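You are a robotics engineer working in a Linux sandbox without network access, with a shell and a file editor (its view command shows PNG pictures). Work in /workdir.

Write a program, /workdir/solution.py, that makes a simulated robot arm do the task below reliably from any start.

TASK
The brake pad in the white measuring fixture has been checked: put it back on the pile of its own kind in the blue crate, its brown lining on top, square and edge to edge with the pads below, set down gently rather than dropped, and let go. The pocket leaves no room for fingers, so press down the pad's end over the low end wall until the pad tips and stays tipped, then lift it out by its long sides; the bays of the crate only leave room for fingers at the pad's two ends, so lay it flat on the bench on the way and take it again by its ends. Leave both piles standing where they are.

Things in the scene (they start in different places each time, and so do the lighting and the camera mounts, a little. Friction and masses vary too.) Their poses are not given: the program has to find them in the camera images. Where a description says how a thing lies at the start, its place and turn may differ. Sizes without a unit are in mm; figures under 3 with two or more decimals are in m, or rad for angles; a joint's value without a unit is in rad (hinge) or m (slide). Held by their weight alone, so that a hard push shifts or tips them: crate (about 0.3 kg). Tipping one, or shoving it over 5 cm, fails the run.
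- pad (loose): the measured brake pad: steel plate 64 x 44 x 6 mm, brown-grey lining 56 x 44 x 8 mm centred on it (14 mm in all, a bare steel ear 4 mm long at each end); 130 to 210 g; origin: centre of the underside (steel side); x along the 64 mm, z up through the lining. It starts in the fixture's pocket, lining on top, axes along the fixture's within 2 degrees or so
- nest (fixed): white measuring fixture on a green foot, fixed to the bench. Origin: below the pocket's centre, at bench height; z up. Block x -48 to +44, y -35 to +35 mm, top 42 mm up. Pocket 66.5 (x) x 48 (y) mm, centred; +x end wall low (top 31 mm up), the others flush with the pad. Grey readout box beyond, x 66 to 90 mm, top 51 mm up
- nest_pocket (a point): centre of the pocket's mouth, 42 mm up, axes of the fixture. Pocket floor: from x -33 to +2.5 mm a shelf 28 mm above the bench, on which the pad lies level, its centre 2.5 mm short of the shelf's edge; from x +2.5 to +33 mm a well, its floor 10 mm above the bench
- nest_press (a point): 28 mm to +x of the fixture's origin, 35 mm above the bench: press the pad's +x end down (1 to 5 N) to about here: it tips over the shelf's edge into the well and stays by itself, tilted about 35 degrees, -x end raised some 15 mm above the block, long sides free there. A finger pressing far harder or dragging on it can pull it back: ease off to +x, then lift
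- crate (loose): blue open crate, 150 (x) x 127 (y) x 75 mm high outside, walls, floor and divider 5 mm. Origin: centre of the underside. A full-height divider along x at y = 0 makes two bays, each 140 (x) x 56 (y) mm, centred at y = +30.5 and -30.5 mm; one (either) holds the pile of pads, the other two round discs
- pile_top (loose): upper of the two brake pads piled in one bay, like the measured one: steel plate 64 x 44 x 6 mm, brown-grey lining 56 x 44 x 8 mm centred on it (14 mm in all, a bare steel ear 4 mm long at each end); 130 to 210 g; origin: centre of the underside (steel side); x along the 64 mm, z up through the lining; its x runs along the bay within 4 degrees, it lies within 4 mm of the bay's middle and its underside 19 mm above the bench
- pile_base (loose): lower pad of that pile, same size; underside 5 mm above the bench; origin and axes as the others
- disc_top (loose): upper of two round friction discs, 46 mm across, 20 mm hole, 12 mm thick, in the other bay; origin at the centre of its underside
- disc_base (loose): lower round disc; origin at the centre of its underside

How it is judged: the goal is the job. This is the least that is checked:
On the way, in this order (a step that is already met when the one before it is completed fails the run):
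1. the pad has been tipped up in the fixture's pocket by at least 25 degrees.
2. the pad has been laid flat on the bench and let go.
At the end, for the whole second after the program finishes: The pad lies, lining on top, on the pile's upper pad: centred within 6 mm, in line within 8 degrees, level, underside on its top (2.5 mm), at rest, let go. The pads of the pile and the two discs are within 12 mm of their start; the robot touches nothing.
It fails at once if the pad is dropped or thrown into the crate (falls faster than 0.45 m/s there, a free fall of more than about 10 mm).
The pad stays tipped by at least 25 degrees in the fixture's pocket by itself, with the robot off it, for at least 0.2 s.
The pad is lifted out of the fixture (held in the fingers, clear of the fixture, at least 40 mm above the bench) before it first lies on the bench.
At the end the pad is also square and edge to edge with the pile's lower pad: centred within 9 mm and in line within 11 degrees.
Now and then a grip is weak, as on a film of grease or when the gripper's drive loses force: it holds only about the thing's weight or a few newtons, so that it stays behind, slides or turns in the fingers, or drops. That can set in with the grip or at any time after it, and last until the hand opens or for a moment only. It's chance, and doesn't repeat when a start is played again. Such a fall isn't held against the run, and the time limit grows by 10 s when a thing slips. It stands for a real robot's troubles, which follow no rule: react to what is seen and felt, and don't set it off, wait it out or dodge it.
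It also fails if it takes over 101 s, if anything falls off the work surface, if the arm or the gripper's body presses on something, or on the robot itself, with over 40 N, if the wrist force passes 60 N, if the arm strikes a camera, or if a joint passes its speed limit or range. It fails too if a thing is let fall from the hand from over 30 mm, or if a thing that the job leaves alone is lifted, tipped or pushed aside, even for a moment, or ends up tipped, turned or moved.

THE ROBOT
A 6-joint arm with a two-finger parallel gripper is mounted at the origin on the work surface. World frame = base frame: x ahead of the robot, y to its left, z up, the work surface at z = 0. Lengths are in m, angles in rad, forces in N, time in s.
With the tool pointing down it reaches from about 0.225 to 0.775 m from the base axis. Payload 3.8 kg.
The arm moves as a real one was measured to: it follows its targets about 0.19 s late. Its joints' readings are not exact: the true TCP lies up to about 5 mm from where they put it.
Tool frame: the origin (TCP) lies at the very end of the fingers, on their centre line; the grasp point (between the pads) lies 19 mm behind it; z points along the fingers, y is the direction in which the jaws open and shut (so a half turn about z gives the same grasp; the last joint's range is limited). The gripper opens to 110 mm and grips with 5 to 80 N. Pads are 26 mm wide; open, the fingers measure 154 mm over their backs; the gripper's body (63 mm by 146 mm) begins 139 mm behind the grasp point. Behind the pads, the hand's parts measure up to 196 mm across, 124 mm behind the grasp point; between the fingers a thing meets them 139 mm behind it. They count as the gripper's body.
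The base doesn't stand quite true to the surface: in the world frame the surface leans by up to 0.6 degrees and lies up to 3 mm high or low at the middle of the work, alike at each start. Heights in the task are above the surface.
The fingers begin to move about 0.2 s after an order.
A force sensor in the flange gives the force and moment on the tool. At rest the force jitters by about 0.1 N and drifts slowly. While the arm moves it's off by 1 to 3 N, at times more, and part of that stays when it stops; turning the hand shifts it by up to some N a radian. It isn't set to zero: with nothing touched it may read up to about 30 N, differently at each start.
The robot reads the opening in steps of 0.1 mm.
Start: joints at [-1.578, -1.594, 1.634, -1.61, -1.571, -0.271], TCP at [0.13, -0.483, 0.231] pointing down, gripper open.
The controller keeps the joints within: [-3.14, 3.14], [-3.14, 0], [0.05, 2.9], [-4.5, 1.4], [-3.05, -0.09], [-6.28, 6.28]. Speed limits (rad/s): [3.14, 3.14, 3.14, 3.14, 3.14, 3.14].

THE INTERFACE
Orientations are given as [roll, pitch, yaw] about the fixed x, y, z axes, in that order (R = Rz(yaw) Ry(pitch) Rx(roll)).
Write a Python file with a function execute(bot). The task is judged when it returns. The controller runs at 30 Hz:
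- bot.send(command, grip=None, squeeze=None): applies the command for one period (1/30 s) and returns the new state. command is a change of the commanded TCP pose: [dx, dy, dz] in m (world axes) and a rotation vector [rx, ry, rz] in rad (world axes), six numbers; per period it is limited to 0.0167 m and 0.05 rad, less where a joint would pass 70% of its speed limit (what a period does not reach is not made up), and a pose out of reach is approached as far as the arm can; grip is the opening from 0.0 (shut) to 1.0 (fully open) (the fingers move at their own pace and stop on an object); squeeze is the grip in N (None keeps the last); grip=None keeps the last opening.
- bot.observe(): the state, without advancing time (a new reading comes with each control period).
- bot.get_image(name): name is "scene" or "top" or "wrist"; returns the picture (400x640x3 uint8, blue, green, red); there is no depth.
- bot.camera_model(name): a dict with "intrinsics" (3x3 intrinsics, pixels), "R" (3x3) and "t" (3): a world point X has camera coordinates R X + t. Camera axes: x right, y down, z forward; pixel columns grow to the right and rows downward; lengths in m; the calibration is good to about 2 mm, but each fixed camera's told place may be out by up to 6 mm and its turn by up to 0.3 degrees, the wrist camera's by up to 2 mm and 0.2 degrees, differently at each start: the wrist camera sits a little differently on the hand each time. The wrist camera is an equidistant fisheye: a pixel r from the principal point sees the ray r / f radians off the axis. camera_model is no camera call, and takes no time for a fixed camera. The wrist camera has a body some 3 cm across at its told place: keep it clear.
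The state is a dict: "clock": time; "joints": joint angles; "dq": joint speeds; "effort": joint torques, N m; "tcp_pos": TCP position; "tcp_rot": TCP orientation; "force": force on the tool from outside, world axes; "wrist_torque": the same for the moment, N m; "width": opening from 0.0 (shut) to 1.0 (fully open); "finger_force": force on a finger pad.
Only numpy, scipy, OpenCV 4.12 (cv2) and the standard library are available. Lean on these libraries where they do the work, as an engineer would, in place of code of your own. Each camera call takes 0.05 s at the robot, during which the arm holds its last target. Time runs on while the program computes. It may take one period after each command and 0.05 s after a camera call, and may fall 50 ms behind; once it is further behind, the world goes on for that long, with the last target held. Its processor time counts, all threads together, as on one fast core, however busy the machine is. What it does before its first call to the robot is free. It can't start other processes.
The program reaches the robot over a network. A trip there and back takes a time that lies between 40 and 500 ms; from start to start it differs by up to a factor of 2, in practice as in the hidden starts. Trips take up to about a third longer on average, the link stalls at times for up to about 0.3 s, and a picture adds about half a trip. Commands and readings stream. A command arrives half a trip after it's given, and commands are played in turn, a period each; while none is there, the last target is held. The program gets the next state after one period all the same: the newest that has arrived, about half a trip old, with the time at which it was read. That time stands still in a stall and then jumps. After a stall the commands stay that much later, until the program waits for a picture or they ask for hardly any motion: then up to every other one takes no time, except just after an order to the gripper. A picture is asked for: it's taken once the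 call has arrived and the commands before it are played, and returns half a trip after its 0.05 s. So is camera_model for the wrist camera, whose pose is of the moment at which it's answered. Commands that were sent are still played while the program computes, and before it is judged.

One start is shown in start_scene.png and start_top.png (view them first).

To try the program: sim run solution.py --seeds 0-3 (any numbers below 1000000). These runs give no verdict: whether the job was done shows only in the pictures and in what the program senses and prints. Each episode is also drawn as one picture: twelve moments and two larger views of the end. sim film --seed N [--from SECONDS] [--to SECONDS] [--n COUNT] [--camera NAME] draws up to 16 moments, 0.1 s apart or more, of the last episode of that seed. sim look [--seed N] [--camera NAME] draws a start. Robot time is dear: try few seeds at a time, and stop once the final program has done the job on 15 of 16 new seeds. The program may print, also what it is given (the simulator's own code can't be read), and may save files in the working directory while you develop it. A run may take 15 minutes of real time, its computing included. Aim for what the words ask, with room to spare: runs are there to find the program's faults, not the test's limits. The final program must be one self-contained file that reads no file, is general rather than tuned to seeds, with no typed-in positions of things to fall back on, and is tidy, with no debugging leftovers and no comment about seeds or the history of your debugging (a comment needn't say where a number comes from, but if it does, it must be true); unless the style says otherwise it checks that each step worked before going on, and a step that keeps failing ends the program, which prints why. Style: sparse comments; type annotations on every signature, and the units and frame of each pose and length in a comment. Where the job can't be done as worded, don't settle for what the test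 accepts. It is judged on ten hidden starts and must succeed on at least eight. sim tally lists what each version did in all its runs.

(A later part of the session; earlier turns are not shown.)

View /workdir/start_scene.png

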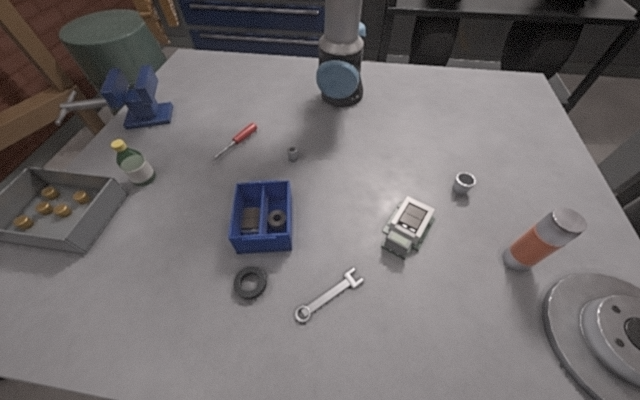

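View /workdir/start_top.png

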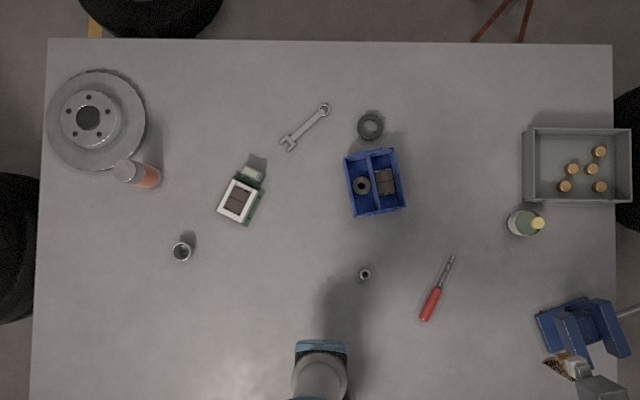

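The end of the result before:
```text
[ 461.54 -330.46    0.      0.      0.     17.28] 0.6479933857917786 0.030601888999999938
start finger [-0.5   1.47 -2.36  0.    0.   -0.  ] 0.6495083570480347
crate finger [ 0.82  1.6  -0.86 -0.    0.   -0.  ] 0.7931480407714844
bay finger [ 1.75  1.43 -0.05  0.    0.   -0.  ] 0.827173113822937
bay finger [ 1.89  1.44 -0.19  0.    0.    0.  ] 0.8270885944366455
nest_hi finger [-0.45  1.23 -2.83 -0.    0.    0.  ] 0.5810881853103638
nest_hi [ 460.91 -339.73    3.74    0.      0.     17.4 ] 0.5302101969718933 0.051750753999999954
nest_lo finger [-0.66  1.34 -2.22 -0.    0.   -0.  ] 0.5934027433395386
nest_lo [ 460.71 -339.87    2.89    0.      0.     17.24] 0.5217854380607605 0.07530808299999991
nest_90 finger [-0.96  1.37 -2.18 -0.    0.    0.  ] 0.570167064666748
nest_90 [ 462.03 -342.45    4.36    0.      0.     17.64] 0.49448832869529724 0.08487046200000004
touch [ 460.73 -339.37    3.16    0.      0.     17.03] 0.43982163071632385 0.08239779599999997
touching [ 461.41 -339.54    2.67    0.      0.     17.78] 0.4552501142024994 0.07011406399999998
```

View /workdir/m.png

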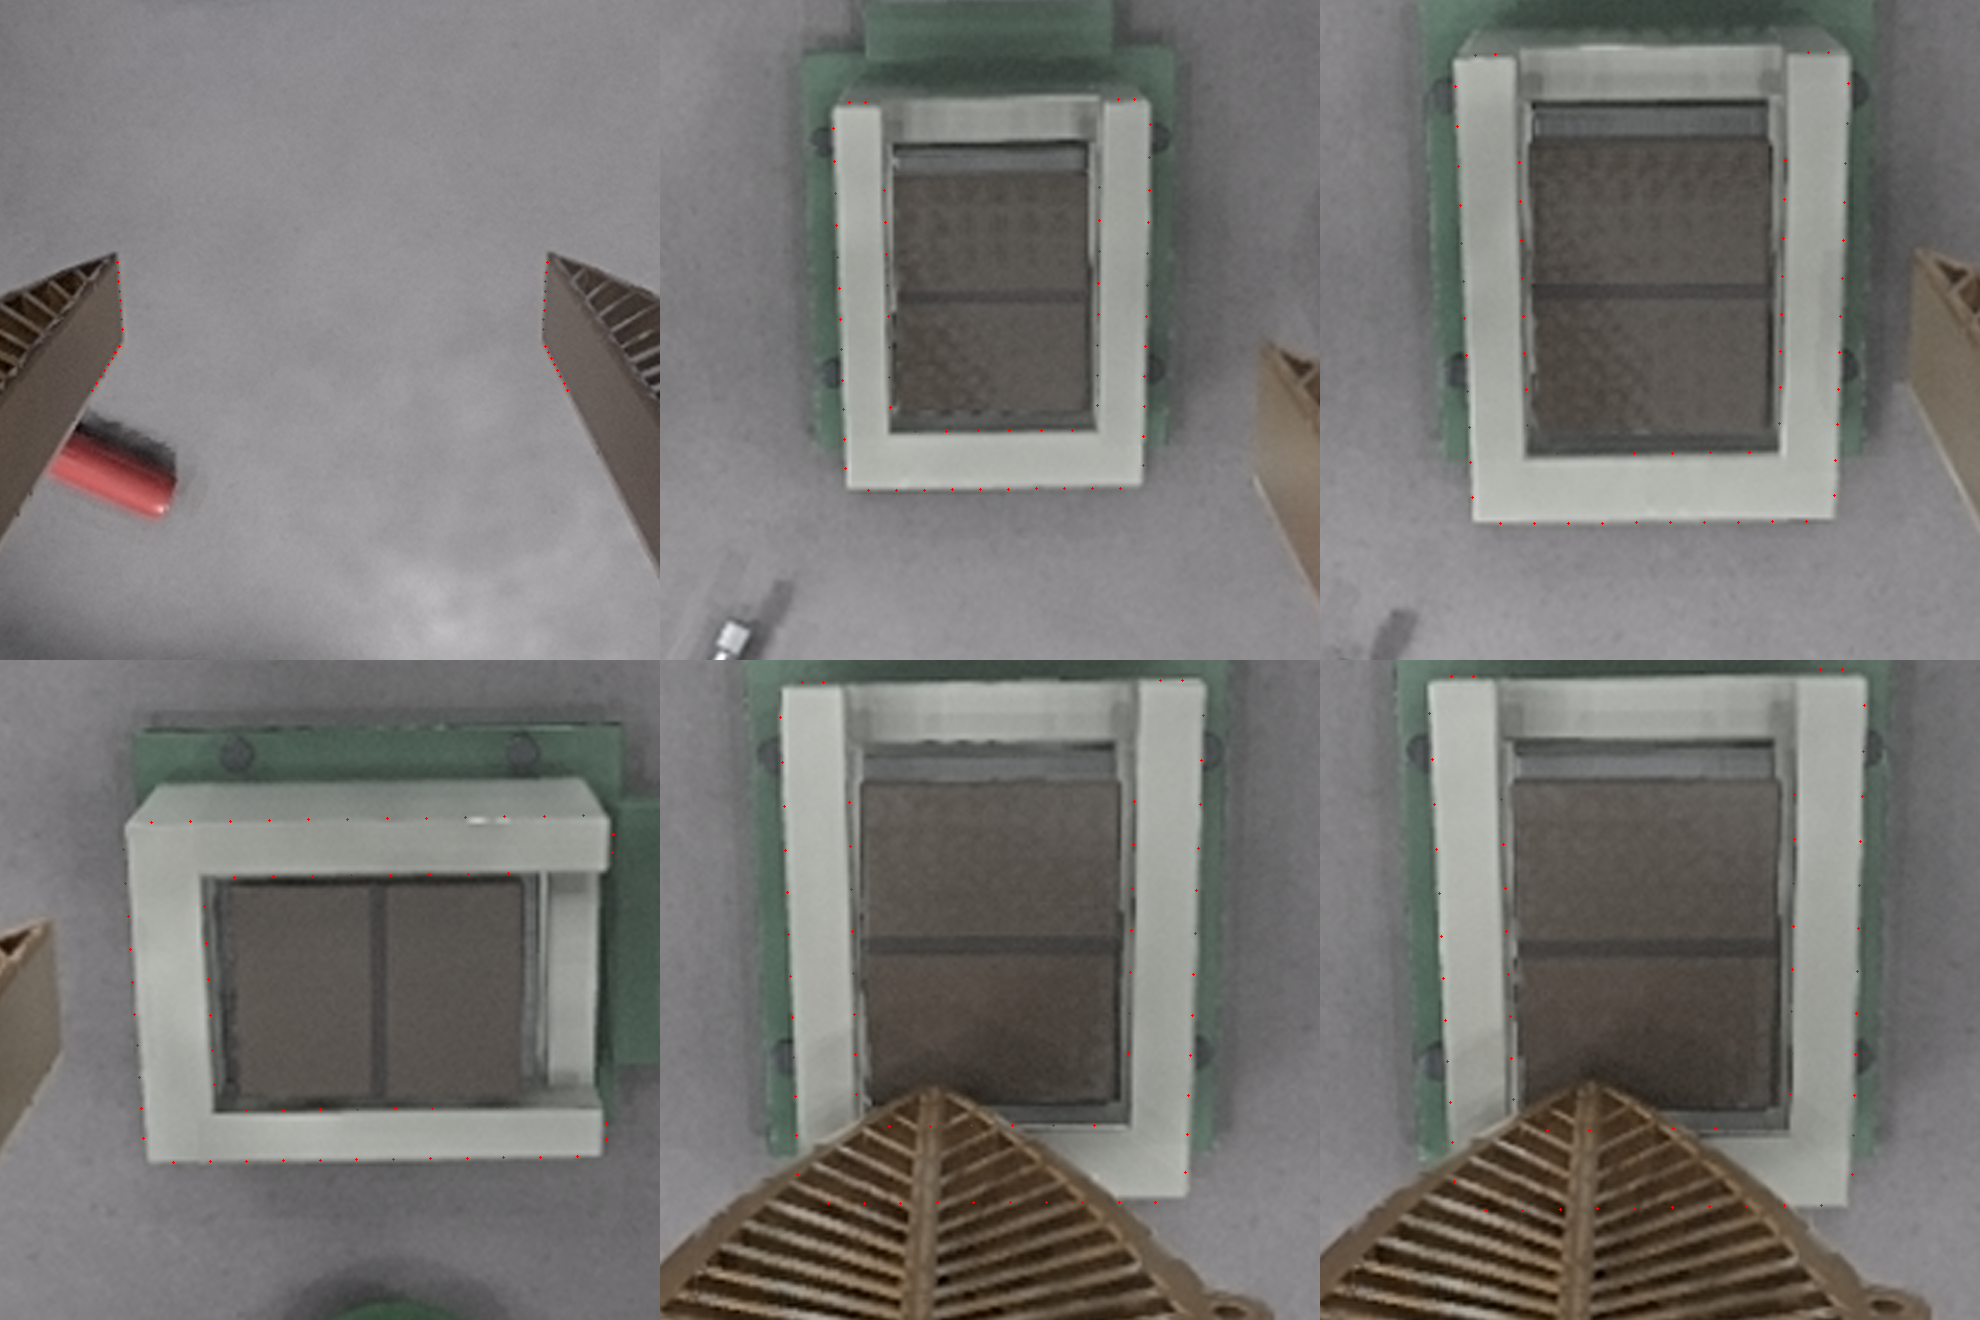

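```bash
cd /workdir; cat > dev/p2.py <<'E'
def execute(bot):
    np.set_printoptions(precision=2,suppress=True)
    A=Arm(bot); D={'shots':[]}
    D['topcam']=bot.camera_model('top'); D['top']=bot.get_image('top')
    crate,nest=coarse(D['top'],D['topcam']); print(crate,nest); D['crate']=crate; D['nest']=nest
    FL=np.diag([-1.,1,-1,1])
    def shot(tag,**k):
        A.wait(0.6); im=bot.get_image('wrist'); cam=bot.camera_model('wrist'); st=bot.observe()
        D['shots'].append(dict(tag=tag,im=im,cam=cam,st=st,**k)); print(tag,round(st['clock'],1),st['width']*110,st['finger_force'],st['force'],st['wrist_torque']); return wrist(D['shots'][-1])
    def go(T,v=0.25,w=0.7): A.move(T[:3,3],Rot.from_matrix((T@FL)[:3,:3]),v,w)
    def at(x,y,z,**k): return pose(np.array([x,y,z])*MM,**k)
    def dump(k=3):
        for st,p in A.log[::k]: print('   ',round(st['clock'],2),(np.linalg.inv(N)@np.r_[st['tcp_pos'],1])[:3]*1000,st['force'],round(st['finger_force'],2),round(st['width']*110,1))
    def touch(depth):
        A.wait(0.5); f0=A.st['force'][2]
        for i in range(int(depth/0.004*30)):
            A.step(A.p-[0,0,0.004/30])
            if A.st['force'][2]-f0>3.5:
                z=A.st['tcp_pos'][2]+(A.st['force'][2]-f0)/11500; print('touch',z*1000,A.st['finger_force']); return z
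        print('no touch'); return A.p[2]
    v=shot('start'); st=A.st; H=pose(st['tcp_pos'],*st['tcp_rot'][::-1]); F,s=fit(v,finger_probes(),H,(4,4,5,0,0,0)); off=(np.linalg.inv(H)@F)[:3,3]; print('finger',off*1000)
    N=pose((nest[0],nest[1],0),nest[2])
    go(N@at(0,0,230)); A.step(grip=0.75); go(N@at(-15,0,70)); v=shot('nest')
    N,s=fit(v,nest_probes((2,5)),N,(16,16,8,0,0,8),25); N,s=fit(v,nest_probes((.6,1.2)),N,(2,2,5,0,0,2),25,60); print('nest',show(N),s)
    N=N@at(off[0]*1000,-off[1]*1000,1); D['N']=N
    A.step(grip=0.0,squeeze=20); go(N@at(26,0,55)); go(N@at(26,0,45)); A.wait(0.4); A.log=[]
    go(N@at(27,0,41),0.01); go(N@at(32,0,34),0.008); A.wait(0.5); go(N@at(40,0,37),0.02); go(N@at(40,0,70),0.08); dump()
    A.step(grip=0.75); go(N@at(-15,0,75)); shot('tipped')
    A.step(grip=57/110); go(N@at(-2,0,65));go(N@at(-2,0,46),0.06); z=touch(0.009); print('expected',(N@at(0,0,42))[2,3]*1000)
    A.move([*A.p[:2],z+0.001]); A.wait(0.2); A.log=[]; A.wait(1.0,grip=0,squeeze=40); shot('gripped')
    go(N@at(-5,0,55),0.03); go(N@at(-8,0,100),0.1); dump(4); shot('lifted')
    S=pose((0.53,(nest[1]*0.6+crate[1]*0.4),N[2,3]),nest[2]); D['S']=S
    G=np.linalg.inv(at(2.5,0,28,pitch=np.radians(34.6))@at(-0.3,0,0))@at(-2,0,43)
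    go(S@at(0,0,60)@G); go(S@at(0,0,7)@G,0.1); shot('prelay'); A.log=[]; z=touch(0.014); print('expected',(S@G)[2,3]*1000)
    A.move([*A.p[:2],z-0.0002]); A.wait(0.7,grip=0.6); dump(6); go(S@at(0,0,25)@G,0.1); A.step(grip=0.9)
    Q=at(0,0,0,yaw=np.pi/2)
    go(S@at(0,0,45)@Q); shot('bench')
    A.step(grip=80/110); go(S@at(0,0,5)@Q,0.1); z=touch(0.012); A.move([*A.p[:2],z+0.001]); A.wait(1.0,grip=0,squeeze=40); shot('gripped2')
    go(S@at(0,0,20)@Q,0.1); shot('lifted2'); go(S@at(0,0,100)@Q,0.1)
    C=pose((crate[0],crate[1],0),crate[2]); go(C@at(0,0,100)@Q@at(-75,0,0)); shot('crate'); go(C@at(0,0,100)@Q@at(-30,0,0)); shot('crate2');go(C@at(0,0,100)@Q@at(30,0,0)); shot('crate3')
    pickle.dump(D,open(f'data/e_{int(nest[0]*1000)}_{int(nest[1]*1000)}.pkl','wb'))
E
cat dev/vis.py dev/base.py dev/p2.py > run.py; sim run run.py --seeds 2; ls data
```

```text
seed 2: ran (39.61 s, 0.14 s of it while the program computed)
  peaks (forces smoothed over 0.04 s; joint_speed as a share of its limit): {'wrist_N': 12.99, 'joint_speed': 0.59}
  printed:
    (0.45359861850738525, -0.3145975172519684, np.float64(-0.35877799942022137)) (0.41583147644996643, 0.12275183200836182, np.float64(-0.38387989059087224))
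    start 1.2 109.99004524886877 0.0 [-0.17 -1.44 -5.66] [-0.    0.09 -0.02]
    finger [-0.41 -0.39 -2.12]
    nest 5.6 82.55574660633484 0.0 [-0.46 -0.07 -5.08] [-0.07  0.01  0.01]
    nest [414.01 119.17   2.87   0.     0.   -21.66] 0.6188068389892578
        6.51 [25.78 -0.01 45.41] [-0.99 -0.28 -5.76] 0.0 0.5
        6.59 [25.9  -0.   45.17] [-0.82 -0.08 -5.76] 0.0 0.5
        6.71 [25.99 -0.01 45.04] [-0.51 -0.16 -5.92] 0.0 0.5
        6.8 [26.08  0.   44.77] [ 0.02 -0.04 -5.9 ] 0.0 0.5
        6.91 [26.3   0.01 43.9 ] [-0.59  0.25 -5.53] 0.0 0.5
        7.01 [26.57 -0.   42.75] [-0.15 -0.23 -5.15] 0.0 0.5
        7.11 [26.91  0.01 41.86] [ 0.16 -0.49 -4.45] 0.51 0.5
        7.21 [27.16  0.02 41.39] [ 0.09 -0.26 -3.9 ] 0.67 0.5
        7.31 [27.42  0.02 41.04] [ 0.24 -0.44 -3.76] 0.75 0.5
        7.4 [27.73  0.02 40.62] [ 0.41 -0.06 -4.01] 0.81 0.5
        7.5 [28.2   0.02 39.99] [ 0.6  -0.36 -4.25] 0.86 0.5
        7.61 [28.84  0.03 39.14] [ 1.27 -0.77 -3.61] 0.9 0.5
        7.7 [29.45  0.02 38.3 ] [ 1.28 -0.72 -4.98] 0.87 0.5
        7.81 [30.18  0.02 37.26] [ 0.71 -0.64 -4.96] 0.82 0.5
        7.89 [30.6   0.01 36.42] [ 0.3  -0.79 -5.4 ] 0.33 0.5
        8.01 [31.1  -0.01 35.35] [ 0.37 -0.43 -4.96] 0.21 0.5
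        8.1 [31.54  0.01 34.8 ] [-0.01 -0.14 -3.95] 0.35 0.5
        8.21 [31.85  0.02 34.37] [-0.45  0.07 -4.5 ] 0.49 0.5
        8.3 [32.    0.02 34.2 ] [-0.58  0.23 -4.16] 0.55 0.5
        8.41 [32.06  0.03 34.13] [-0.28 -0.05 -4.03] 0.57 0.5
        8.5 [32.08  0.03 34.12] [-0.25 -0.   -4.31] 0.57 0.5
        8.61 [32.08  0.02 34.09] [-0.34 -0.25 -4.28] 0.58 0.5
        8.71 [32.1   0.03 34.11] [-0.39 -0.13 -4.39] 0.58 0.5
        8.81 [32.39  0.02 34.2 ] [ 0.05 -0.75 -4.71] 0.36 0.5
        8.89 [33.3   0.01 34.52] [-0.2   0.13 -5.81] 0.02 0.5
        9.0 [35.56  0.   35.35] [-0.79  0.05 -5.81] 0.0 0.5
        9.11 [37.9   0.   36.22] [-0.57  0.2  -5.93] 0.0 0.5
        9.2 [39.06 -0.03 37.06] [-0.39 -0.18 -7.2 ] 0.0 0.5
        9.31 [39.54 -0.07 41.14] [-0.08 -0.04 -6.96] 0.0 0.5
    tipped 10.6 82.55574660633484 0.0 [ 0.27 -0.51 -6.38] [-0.08  0.03  0.  ]
    touch 46.63626606154203 1.608307845890522
    expected 45.869702605681006
    gripped 15.2 40.7089592760181 39.999285489320755 [-0.01 -0.38 -6.19] [-0.12  0.01 -0.01]
        13.31 [-1.97  0.01 43.01] [-0.24  0.19 -5.71] 0.0 57.0
        13.43 [-1.99  0.01 43.52] [-0.33 -0.63 -5.78] 0.0 57.0
        13.57 [-1.99 -0.   43.72] [-0.51 -0.39 -5.89] 0.0 57.0
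        13.71 [-2.   -0.01 43.76] [-0.38 -0.39 -5.81] 40.0 40.7
        13.84 [-2.   -0.02 43.77] [-0.12 -0.32 -6.06] 40.0 40.7
        13.97 [-2.01 -0.02 43.76] [-0.05 -0.49 -6.23] 40.0 40.7
        14.11 [-2.01 -0.03 43.76] [ 0.1  -0.26 -6.07] 40.0 40.7
        14.24 [-2.   -0.03 43.76] [-0.08 -0.32 -6.12] 40.0 40.7
        14.37 [-2.   -0.02 43.77] [-0.11 -0.21 -6.19] 40.0 40.7
        14.49 [-2.   -0.01 43.77] [-0.01 -0.33 -5.97] 40.0 40.7
        14.64 [-2.   -0.02 43.76] [-0.09 -0.18 -6.14] 40.0 40.7
        14.78 [-2.01 -0.02 43.77] [-0.12 -0.45 -5.93] 40.0 40.7
        15.27 [-2.   -0.02 43.77] [-0.08 -0.34 -6.07] 40.0 40.7
        15.4 [-1.99 -0.02 43.77] [-0.12 -0.25 -5.93] 40.0 40.7
        15.53 [-2.3  -0.03 44.31] [-0.58 -0.07 -8.06] 40.0 40.7
        15.67 [-3.18 -0.08 47.27] [ 0.51  0.35 -8.14] 40.0 40.7
        15.8 [-4.24 -0.03 51.61] [-0.18  0.7  -7.64] 40.0 40.7
        15.93 [-5.08 -0.08 55.48] [ 0.22  0.18 -8.63] 40.0 40.7
        16.07 [-5.91 -0.1  65.76] [ 0.17  0.44 -9.31] 40.0 40.7
    lifted 17.1 40.7089592760181 39.99913623556495 [-0.19 -0.29 -8.37] [-0.08  0.04 -0.01]
    prelay 19.5 40.7089592760181 39.99926179647446 [-0.77  0.62 -7.13] [0.61 1.75 0.02]
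    touch 12.868759300019486 40.01225262880325
    expected 13.661451280958673
        19.55 [ 159.34 -116.77   16.52] [-0.98  0.55 -7.17] 40.0 40.7
        19.76 [ 159.33 -116.76   16.51] [-0.87  0.47 -6.93] 40.0 40.7
        19.96 [ 159.33 -116.76   16.51] [-0.81  0.67 -7.19] 40.0 40.7
        20.14 [ 159.33 -116.76   16.51] [-0.73  0.63 -7.21] 40.0 40.7
        20.36 [ 159.34 -116.76   16.29] [-1.07  0.29 -7.26] 40.0 40.7
        20.56 [ 159.33 -116.75   15.59] [-0.46  0.28 -7.25] 40.0 40.7
        20.75 [ 159.33 -116.77   14.83] [-0.82  0.31 -7.24] 40.0 40.7
        20.96 [ 159.32 -116.76   13.99] [-0.56  0.04 -7.03] 40.0 40.7
        21.16 [ 159.33 -116.76   13.19] [-0.77  0.5  -7.37] 40.0 40.7
        21.36 [ 159.33 -116.76   12.4 ] [-0.86  0.37 -6.92] 40.0 40.7
        21.55 [ 159.33 -116.77   11.63] [-0.49  0.25 -7.09] 40.0 40.7
        21.76 [ 159.32 -116.75   10.8 ] [-0.54  0.12 -6.9 ] 40.0 40.7
        21.96 [ 159.33 -116.78   10.  ] [-0.34 -0.73 -6.98] 40.0 40.7
        22.16 [ 159.33 -116.77    9.2 ] [-0.87 -0.29 -6.85] 40.0 40.7
        22.36 [ 159.5  -116.76    8.64] [-2.08  0.7  -2.95] 40.01 40.7
        22.55 [ 159.9  -116.75    8.47] [-4.61  0.8   2.86] 40.02 40.7
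        22.76 [ 159.8  -116.76    8.61] [ 0.04 -1.18 -4.54] 40.01 40.7
        22.96 [ 159.55 -116.76    8.74] [-1.01 -0.05 -5.24] 0.0 56.4
        23.16 [ 159.55 -116.75    8.8 ] [-0.85 -0.16 -4.85] 0.0 65.9
    bench 26.9 98.9910407239819 0.0 [-3.19 -0.2  -6.52] [-0.05 -0.13  0.03]
    touch 4.326734062470313 1.8518129037693143
    gripped2 31.6 60.43131221719456 39.99903380870819 [-2.05  0.42 -6.82] [-0.07 -0.22  0.  ]
    lifted2 32.7 60.43131221719456 39.999044984579086 [-2.76  0.44 -8.21] [-0.06 -0.12  0.01]
    crate 35.9 60.43131221719456 39.99908968806267 [-1.79  1.13 -8.12] [-0.06 -0.11 -0.  ]
    crate2 37.0 60.43131221719456 39.99910220503807 [-2.18  0.3  -7.67] [-0.05 -0.1   0.01]
    crate3 38.3 60.43131221719456 39.999206364154816 [-2.26 -0.07 -7.94] [-0.05 -0.11  0.02]
seed 2 drawn, picture: /workdir/pics/film_3_2.png
1 run
closed.png
d_459_-330.pkl
e_415_122.pkl
```

```bash
cd /workdir; cat > dev/sheet.py <<'E'
import cv2,numpy as np,pickle,sys
D=pickle.load(open(sys.argv[1],'rb'))
a=[]
for s in D['shots'][1:]:
    im=cv2.resize(s['im'][90:330,200:440],None,fx=2,fy=2,interpolation=cv2.INTER_CUBIC); cv2.putText(im,s['tag'],(5,20),0,.7,(0,255,255),2); a.append(im)
while len(a)%4: a.append(a[0]*0)
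cv2.imwrite('m.png',np.vstack([np.hstack(a[i:i+4]) for i in range(0,len(a),4)]))
E
python3 dev/sheet.py data/e_415_122.pkl
```

View /workdir/m.png

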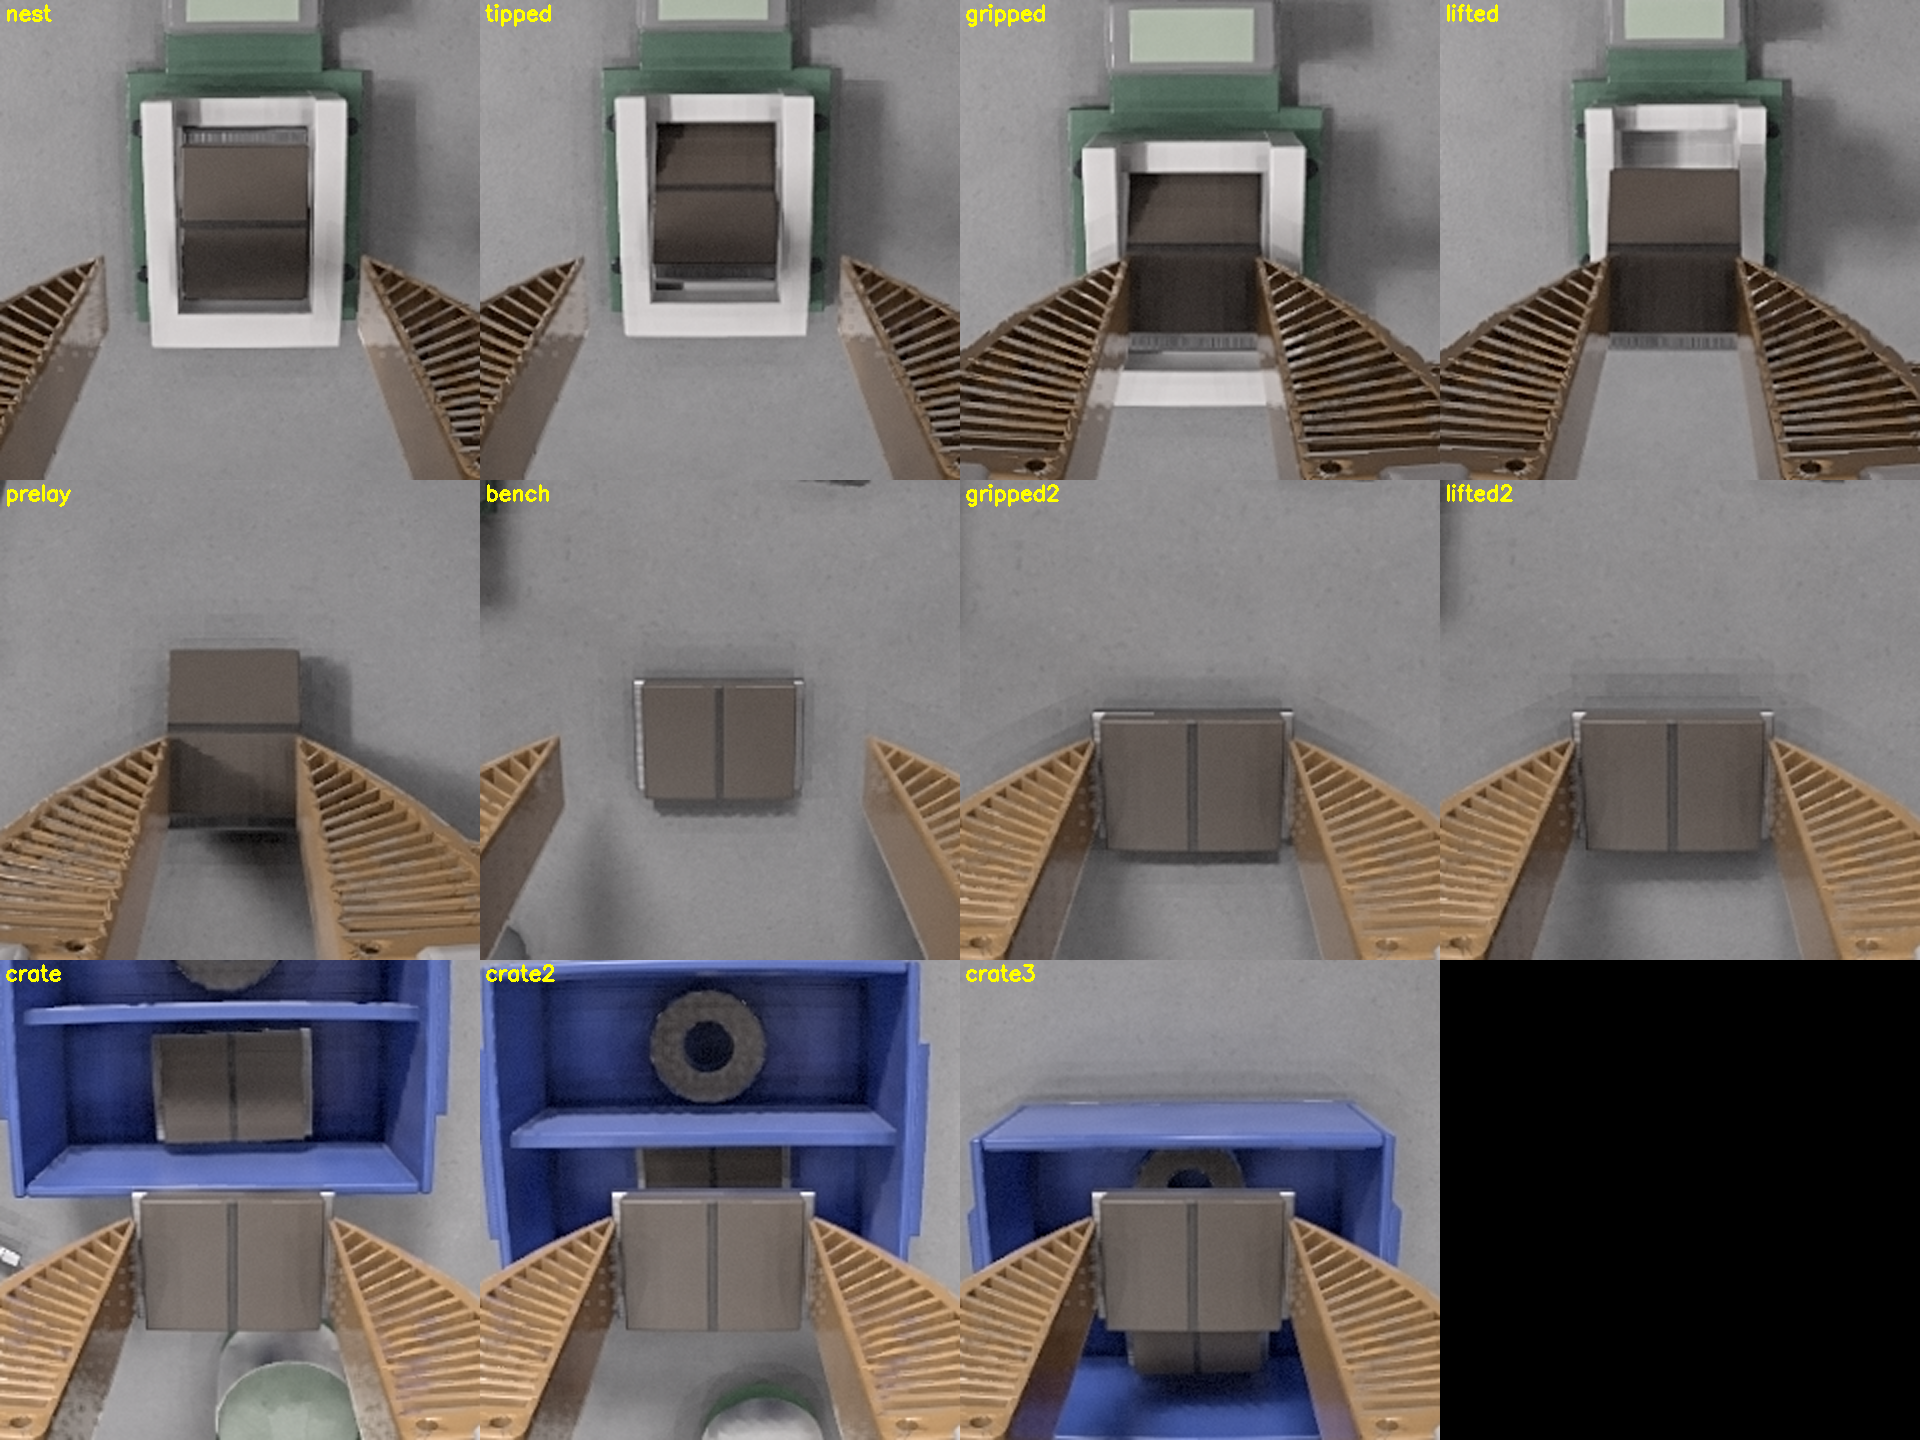

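```bash
cd /workdir; cat > dev/vision.py <<'E'
"""Moves the measured brake pad from its fixture onto the pile in the crate.

Poses are 4x4 transforms in m, in the world frame unless stated otherwise; model
dimensions are in mm, in the frame of their own object. The hand frame has its origin
at the TCP, z back along the fingers, y along the jaws and x towards the wrist camera.
"""
from __future__ import annotations

from collections import deque
from collections.abc import Sequence
from typing import Any

import cv2
import numpy as np
from scipy.optimize import differential_evolution
from scipy.spatial.transform import Rotation

Array = np.ndarray
inv = np.linalg.inv
X, Y, Z = np.eye(3)
MM = 1e-3


def at(x: float = 0, y: float = 0, z: float = 0,
       yaw: float = 0, pitch: float = 0, roll: float = 0) -> Array:
    """Pose (m) from a shift in mm and angles in degrees, in the parent frame."""
    pose = np.eye(4)
    pose[:3, :3] = Rotation.from_euler("ZYX", [yaw, pitch, roll], degrees=True).as_matrix()
    pose[:3, 3] = np.array([x, y, z]) * MM
    return pose


def coords(pose: Array) -> Array:
    """Inverse of at(): x, y, z in mm; yaw, pitch, roll in degrees."""
    angles = Rotation.from_matrix(pose[:3, :3]).as_euler("ZYX", degrees=True)
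    return np.r_[pose[:3, 3] / MM, angles]


def tilt(pose: Array) -> float:
    """Degrees between the z axes of a pose and of its parent frame."""
    return float(np.degrees(np.arccos(np.clip(pose[2, 2], -1, 1))))


class View:
    """A pinhole picture as brightness, warmth (red - blue) and greenness."""

    def __init__(self, image: Array, intrinsics: Array, camera: Array) -> None:
        self.image = image
        self.eye = camera[:, 3]  # m, world frame, homogeneous
        self.projection = intrinsics @ inv(camera)[:3]
        mix = np.array([[1 / 3, 1 / 3, 1 / 3], [-1, 0, 1], [-0.5, 1, -0.5]])
        colour = cv2.transform(cv2.GaussianBlur(image.astype(np.float32), (0, 0), 0.8), mix)
        self.features = colour / (cv2.blur(colour[..., 0], (25, 25)) + 8)[..., None]

    def pixels(self, poses: Array, points: Array) -> tuple[Array, Array]:
        """Columns and rows of points (mm, object frame) for each object pose."""
        local = np.c_[points * MM, np.ones(len(points))].T.astype(np.float32)
        h = (self.projection @ poses).astype(np.float32) @ local
        return h[:, 0] / h[:, 2], h[:, 1] / h[:, 2]

    def on_plane(self, pixels: Array, z: float) -> Array:
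        """World x, y (mm) of pixels that show things at height z (mm)."""
        plane = self.projection @ np.array([[MM, 0, 0], [0, MM, 0], [0, 0, z * MM], [0, 0, 1]])
        return cv2.perspectiveTransform(np.float64([pixels]), inv(plane))[0]

    def score(self, poses: Array, probes: Array) -> Array:
        """Mean agreement (-1 to 1) of the probes with the picture, for each pose."""
        u, v = self.pixels(poses, np.vstack([probes[:, :3], probes[:, 3:6]]))
        seen = cv2.remap(self.features, u, v, cv2.INTER_LINEAR, borderMode=cv2.BORDER_REPLICATE)
        step = (seen[:, :len(probes)] - seen[:, len(probes):]) * np.float32(probes[:, 6:9])
        ones = np.ones(3, np.float32)
        contrast = np.where(probes[:, 9] > 0, step @ ones, np.sqrt(step ** 2 @ ones))
        return (contrast / (1 + np.abs(contrast))).mean(axis=1)


# Gains on the features' step from outside to inside, and whether its sign is known.
BRIGHTER = (4, 0, 0, 1)
BLUER = (0, -4, 0, 1)
BROWNER = (0, 14, 0, 1)
BESIDE_SLOT = (9, 9, 0, 1)
DIFFERENT = (5, 8, 0, 0)
NOT_GREEN = (0, 0, -8, 1)


def edge(start: Sequence[float], end: Sequence[float], outward: Array,
         cue: Sequence[float], count: int, reach: float) -> Array:
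    """Probes, one per row: a point each side of an edge (mm, object frame) and a cue."""
    points = np.linspace(start, end, 2 * count + 1)[1::2]
    return np.c_[points - reach * outward, points + reach * outward, np.tile(cue, (count, 1))]


def nest_model(reach: float, eye: Array) -> Array:
    probes = [edge((-48, -33, 42), (-48, 33, 42), -X, BRIGHTER, 12, reach),
              edge((-33.25, -22, 42), (-33.25, 22, 42), X, BRIGHTER, 6, reach),
              edge((44, -28, 31), (44, 28, 31), X, NOT_GREEN, 6, 8)]
    for s in (1, -1):
        probes += [edge((-46, 35 * s, 42), (42, 35 * s, 42), s * Y, BRIGHTER, 14, reach),
                   edge((-31, 24 * s, 42), (28, 24 * s, 42), -s * Y, BRIGHTER, 6, reach),
                   edge((44, 26 * s, 42), (44, 33 * s, 42), X, BRIGHTER, 2, reach)]
    return np.vstack(probes)


def crate_model(reach: float, eye: Array) -> Array:
    """The crate's outline: of each wall the rim, or the foot if its outside shows."""
    probes = []
    for s in (1, -1):
        z = 0 if s * eye[1] > 63.5 else 75
        probes.append(edge((-70, 63.5 * s, z), (70, 63.5 * s, z), s * Y, BLUER, 16, reach))
        z = 0 if s * eye[0] > 75 else 75
        for y in (-60, 36):
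            probes.append(edge((75 * s, y, z), (75 * s, y + 24, z), s * X, BLUER, 6, reach))
    return np.vstack(probes)


def pad_model(reach: float, eye: Array) -> Array:
    """The lining's face with its slot, and the steel plate's outline where it shows."""
    probes = []
    for s in (1, -1):
        slot = edge((1.5 * s, -21, 14), (1.5 * s, 21, 14), -s * X, BESIDE_SLOT, 10, reach)
        slot[:, 3] = s * max(1.5 - reach, 0)
        side = 0 if s * eye[1] > 22 else 14
        end = 0 if s * eye[0] > 32 else 6
        lining = 6 if s * eye[0] > 28 else 14
        probes += [slot,
                   edge((-27, 22 * s, side), (27, 22 * s, side), s * Y, DIFFERENT, 10, reach),
                   edge((-27, 22 * s, side), (27, 22 * s, side), s * Y, BROWNER, 6, reach),
                   edge((28 * s, -21, lining), (28 * s, 21, lining), s * X, BROWNER, 8, reach),
                   edge((28 * s, -21, 14), (28 * s, 21, 14), s * X, DIFFERENT, 4, reach)]
        if s * eye[0] - 32 > -0.4 * eye[2]:
            probes.append(edge((32 * s, -21, end), (32 * s, 21, end), s * X, DIFFERENT, 6, reach))
    return np.vstack(probes)


def finger_model(reach: float, eye: Array) -> Array:
    """Tips and far edges of the fully open fingers, in the hand frame."""
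    probes = []
    for s in (1, -1):
        probes += [edge((-11, 55 * s, 0), (10, 55 * s, 0), -s * Y, DIFFERENT, 10, reach),
                   edge((-13, 55 * s, 2), (-13, 55 * s, 30), -X, DIFFERENT, 10, 1.6 * reach)]
    return np.vstack(probes)


def fit(views: Sequence[View], model: Any, prior: Array, span: Sequence[float],
        reaches: Sequence[float] = (2.0, 0.7), scan: int = 1500) -> tuple[Array, float]:
    """Best pose and its score within span of prior: mm and degrees as in at(), object frame."""
    free = np.flatnonzero(span)
    limit = np.array(span, float)[free]
    rng = np.random.default_rng(0)

    def poses(samples: Array) -> Array:
        offsets = np.zeros((len(samples), 6))
        offsets[:, free] = samples
        moves = np.tile(np.eye(4), (len(samples), 1, 1))
        moves[:, :3, :3] = Rotation.from_euler("ZYX", offsets[:, 3:], degrees=True).as_matrix()
        moves[:, :3, 3] = offsets[:, :3] * MM
        return prior @ moves

    def cost(samples: Array, probes: list[Array]) -> Array:
        candidates = poses(samples.T)
        return -np.mean([v.score(candidates, p) for v, p in zip(views, probes)], axis=0)

    best, samples = prior, rng.uniform(-limit, limit, (scan, len(free)))
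    for reach in reaches:
        probes = [model(reach, (inv(best) @ v.eye)[:3] / MM) for v in views]
        samples = samples[np.argsort(cost(samples.T, probes))[:15 * len(free)]]
        result = differential_evolution(
            cost, np.c_[-limit, limit], args=(probes,), init=samples, maxiter=8 * len(free),
            mutation=(0.4, 0.9), recombination=0.9, tol=1e-4, polish=False,
            vectorized=True, updating="deferred", seed=0)
        best = poses(result.x[None])[0]
        spread = np.minimum(limit, 1.5 * reach)
        samples = np.clip(result.x + rng.uniform(-spread, spread, (400, len(free))), -limit, limit)
    return best, -float(result.fun)
E
cat > dev/util.py <<'E'
import sys,pickle,time; sys.path.insert(0,'/workdir'); sys.path.insert(0,'/workdir/dev')
import numpy as np, cv2
np.set_printoptions(suppress=True,precision=1,linewidth=170); cv2.setNumThreads(1)
try: from solution import *
except ImportError: from vision import *
FK=np.array([[450.,0,450],[0,450,280],[0,0,1]])
def campose(cam):
    T=np.eye(4); T[:3,:3]=cam['R']; T[:3,3]=cam['t']; return inv(T)
def wv(shot):
    m=cv2.fisheye.initUndistortRectifyMap(shot['cam']['intrinsics'],np.zeros(4),np.eye(3),FK,(900,560),cv2.CV_16SC2)
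    return View(cv2.remap(shot['im'],*m,cv2.INTER_CUBIC,borderMode=cv2.BORDER_REPLICATE),FK,campose(shot['cam']))
def hand(st):
    T=np.eye(4); T[:3,:3]=Rotation.from_euler('xyz',st['tcp_rot']).as_matrix(); T[:3,3]=st['tcp_pos']; return T@np.diag([-1.,1,-1,1])
def draw(view,T,model,txt='',size=400):
    pr=model(0.01,(inv(T)@view.eye)[:3]/MM)
    u,v=view.pixels(T[None],(pr[:,:3]+pr[:,3:6])/2); u,v=u[0],v[0]; c=np.array([u.max()+u.min(),v.max()+v.min()])/2; half=max(np.ptp(u),np.ptp(v))*0.72; k=size/2/half
    im=cv2.warpAffine(view.image,np.array([[k,0,-k*(c[0]-half)],[0,k,-k*(c[1]-half)]],float),(size,size),flags=cv2.INTER_CUBIC)
    for a,b in zip(u,v): cv2.circle(im,(int(round(k*(a-c[0]+half))),int(round(k*(b-c[1]+half)))),1,(0,0,255),-1)
    cv2.putText(im,txt,(3,16),0,.5,(0,255,255),1); return im
def sheet(a,n=5,f='m.png'):
    a=list(a)
    while len(a)%n: a.append(a[0]*0)
    cv2.imwrite(f,np.vstack([np.hstack(a[i:i+n]) for i in range(0,len(a),n)]))
E
cat > dev/t3.py <<'E'
from util import *
D=pickle.load(open('data/e_415_122.pkl','rb')); S={s['tag']:s for s in D['shots']}; o=[]
def F(tag,model,prior,span,ref,**k):
    v=wv(S[tag]); t=time.process_time(); T,s=fit([v],model,prior,span,**k); print(tag,model.__name__,coords(inv(ref)@T),round(s,2),round(time.process_time()-t,2)); o.append(draw(v,T,model,tag)); return T
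I=np.eye(4); H=lambda t:hand(S[t]['st'])
F('start',finger_model,H('start'),(4,4,6,0,0,0),H('start'))
N=F('nest',nest_model,D['N'],(15,15,8,8,0,0),I,reaches=(3,.7))
for t in('nest','tipped'):
    F(t,pad_model,N@at(0,0,28),(3,3,2,4,3,0),N)
    F(t,pad_model,N@at(2.3,0,28.2,pitch=34.6),(4,3,3,4,10,0),N)
G=inv(at(-2,0,43.7))@at(2.3,0,28.2,pitch=34.6); print(coords(G))
for t in('gripped','lifted','prelay'):
    F(t,pad_model,H(t)@G,(6,2,6,0,25,0),H(t))
F('bench',pad_model,D['S'],(10,10,6,10,0,0),D['S'])
F('bench',pad_model,D['S'],(10,10,10,10,20,20),D['S'])
for t in('gripped2','lifted2','crate','crate2','crate3'):
    F(t,pad_model,H(t)@at(z=-1,yaw=90),(2,8,4,0,0,25),H(t))
c=D['crate']; C=at(c[0]*1e3,c[1]*1e3,3,np.degrees(c[2]))
top=View(D['top'],D['topcam']['intrinsics'],campose(D['topcam']))
C,s=fit([top],crate_model,C,(20,20,0,15,0,0),(8,3)); print(coords(C),s); o.append(draw(top,C,crate_model))
C=F('crate',crate_model,C,(15,15,8,6,0,0),I,reaches=(4,1))
for s in(1,-1): F('crate',pad_model,C@at(0,30.5*s,19),(10,7,3,7,0,0),C)
sheet(o)
E
OMP_NUM_THREADS=1 python3 dev/t3.py
```

View /workdir/m.png

```text
start finger_model [ 0.2 -0.4  1.9 -0.   0.  -0. ] 0.56 0.04
nest nest_model [414.  119.1   2.9 -21.8   0.    0. ] 0.61 0.07
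nest pad_model [ 0.4 -0.6 28.5  1.5 -2.2  0. ] 0.48 0.1
nest pad_model [-1.7 -0.5 29.3 -2.7 42.6 -1.5] 0.24 0.12
tipped pad_model [ 0.3 -0.5 28.  -0.6  3.  -0. ] 0.36 0.13
tipped pad_model [ 0.7 -0.5 25.7  0.5 37.   0.3] 0.51 0.1
[  4.3   0.  -15.5   0.   34.6   0. ]
gripped pad_model [  4.2  -0.9 -11.4   0.   41.7  -0. ] 0.46 0.09
lifted pad_model [  4.1  -0.7 -17.7  -0.   34.3   0. ] 0.5 0.09
prelay pad_model [  4.   -0.7 -18.4   0.   32.5  -0. ] 0.45 0.09
bench pad_model [ 2.3 -2.8 -1.9  0.2  0.   0. ] 0.46 0.09
bench pad_model [  1.8  -7.4  -8.   -0.3   1.2 -16.1] 0.46 0.14
gripped2 pad_model [-3.9 -0.1 -4.8 90.   0.   6.6] 0.49 0.09
lifted2 pad_model [-4.2 -0.1 -4.9 90.   0.   9.6] 0.46 0.1
crate pad_model [-4.1 -0.  -4.3 90.   0.   9.4] 0.52 0.09
crate2 pad_model [-4.8 -0.1 -4.9 90.   0.   9.7] 0.48 0.09
crate3 pad_model [-4.7 -0.  -4.4 90.  -0.  12.9] 0.53 0.09
[ 453.2 -309.3    3.   -20.7    0.     0. ] 0.495311975479126
crate crate_model [ 449.  -312.9    0.4  -20.     0.     0. ] 0.55 0.07
crate pad_model [ 9.4 24.8 21.9  0.1  0.   0. ] 0.38 0.1
crate pad_model [  3.7 -32.   21.9   1.8   0.    0. ] 0.63 0.08
```

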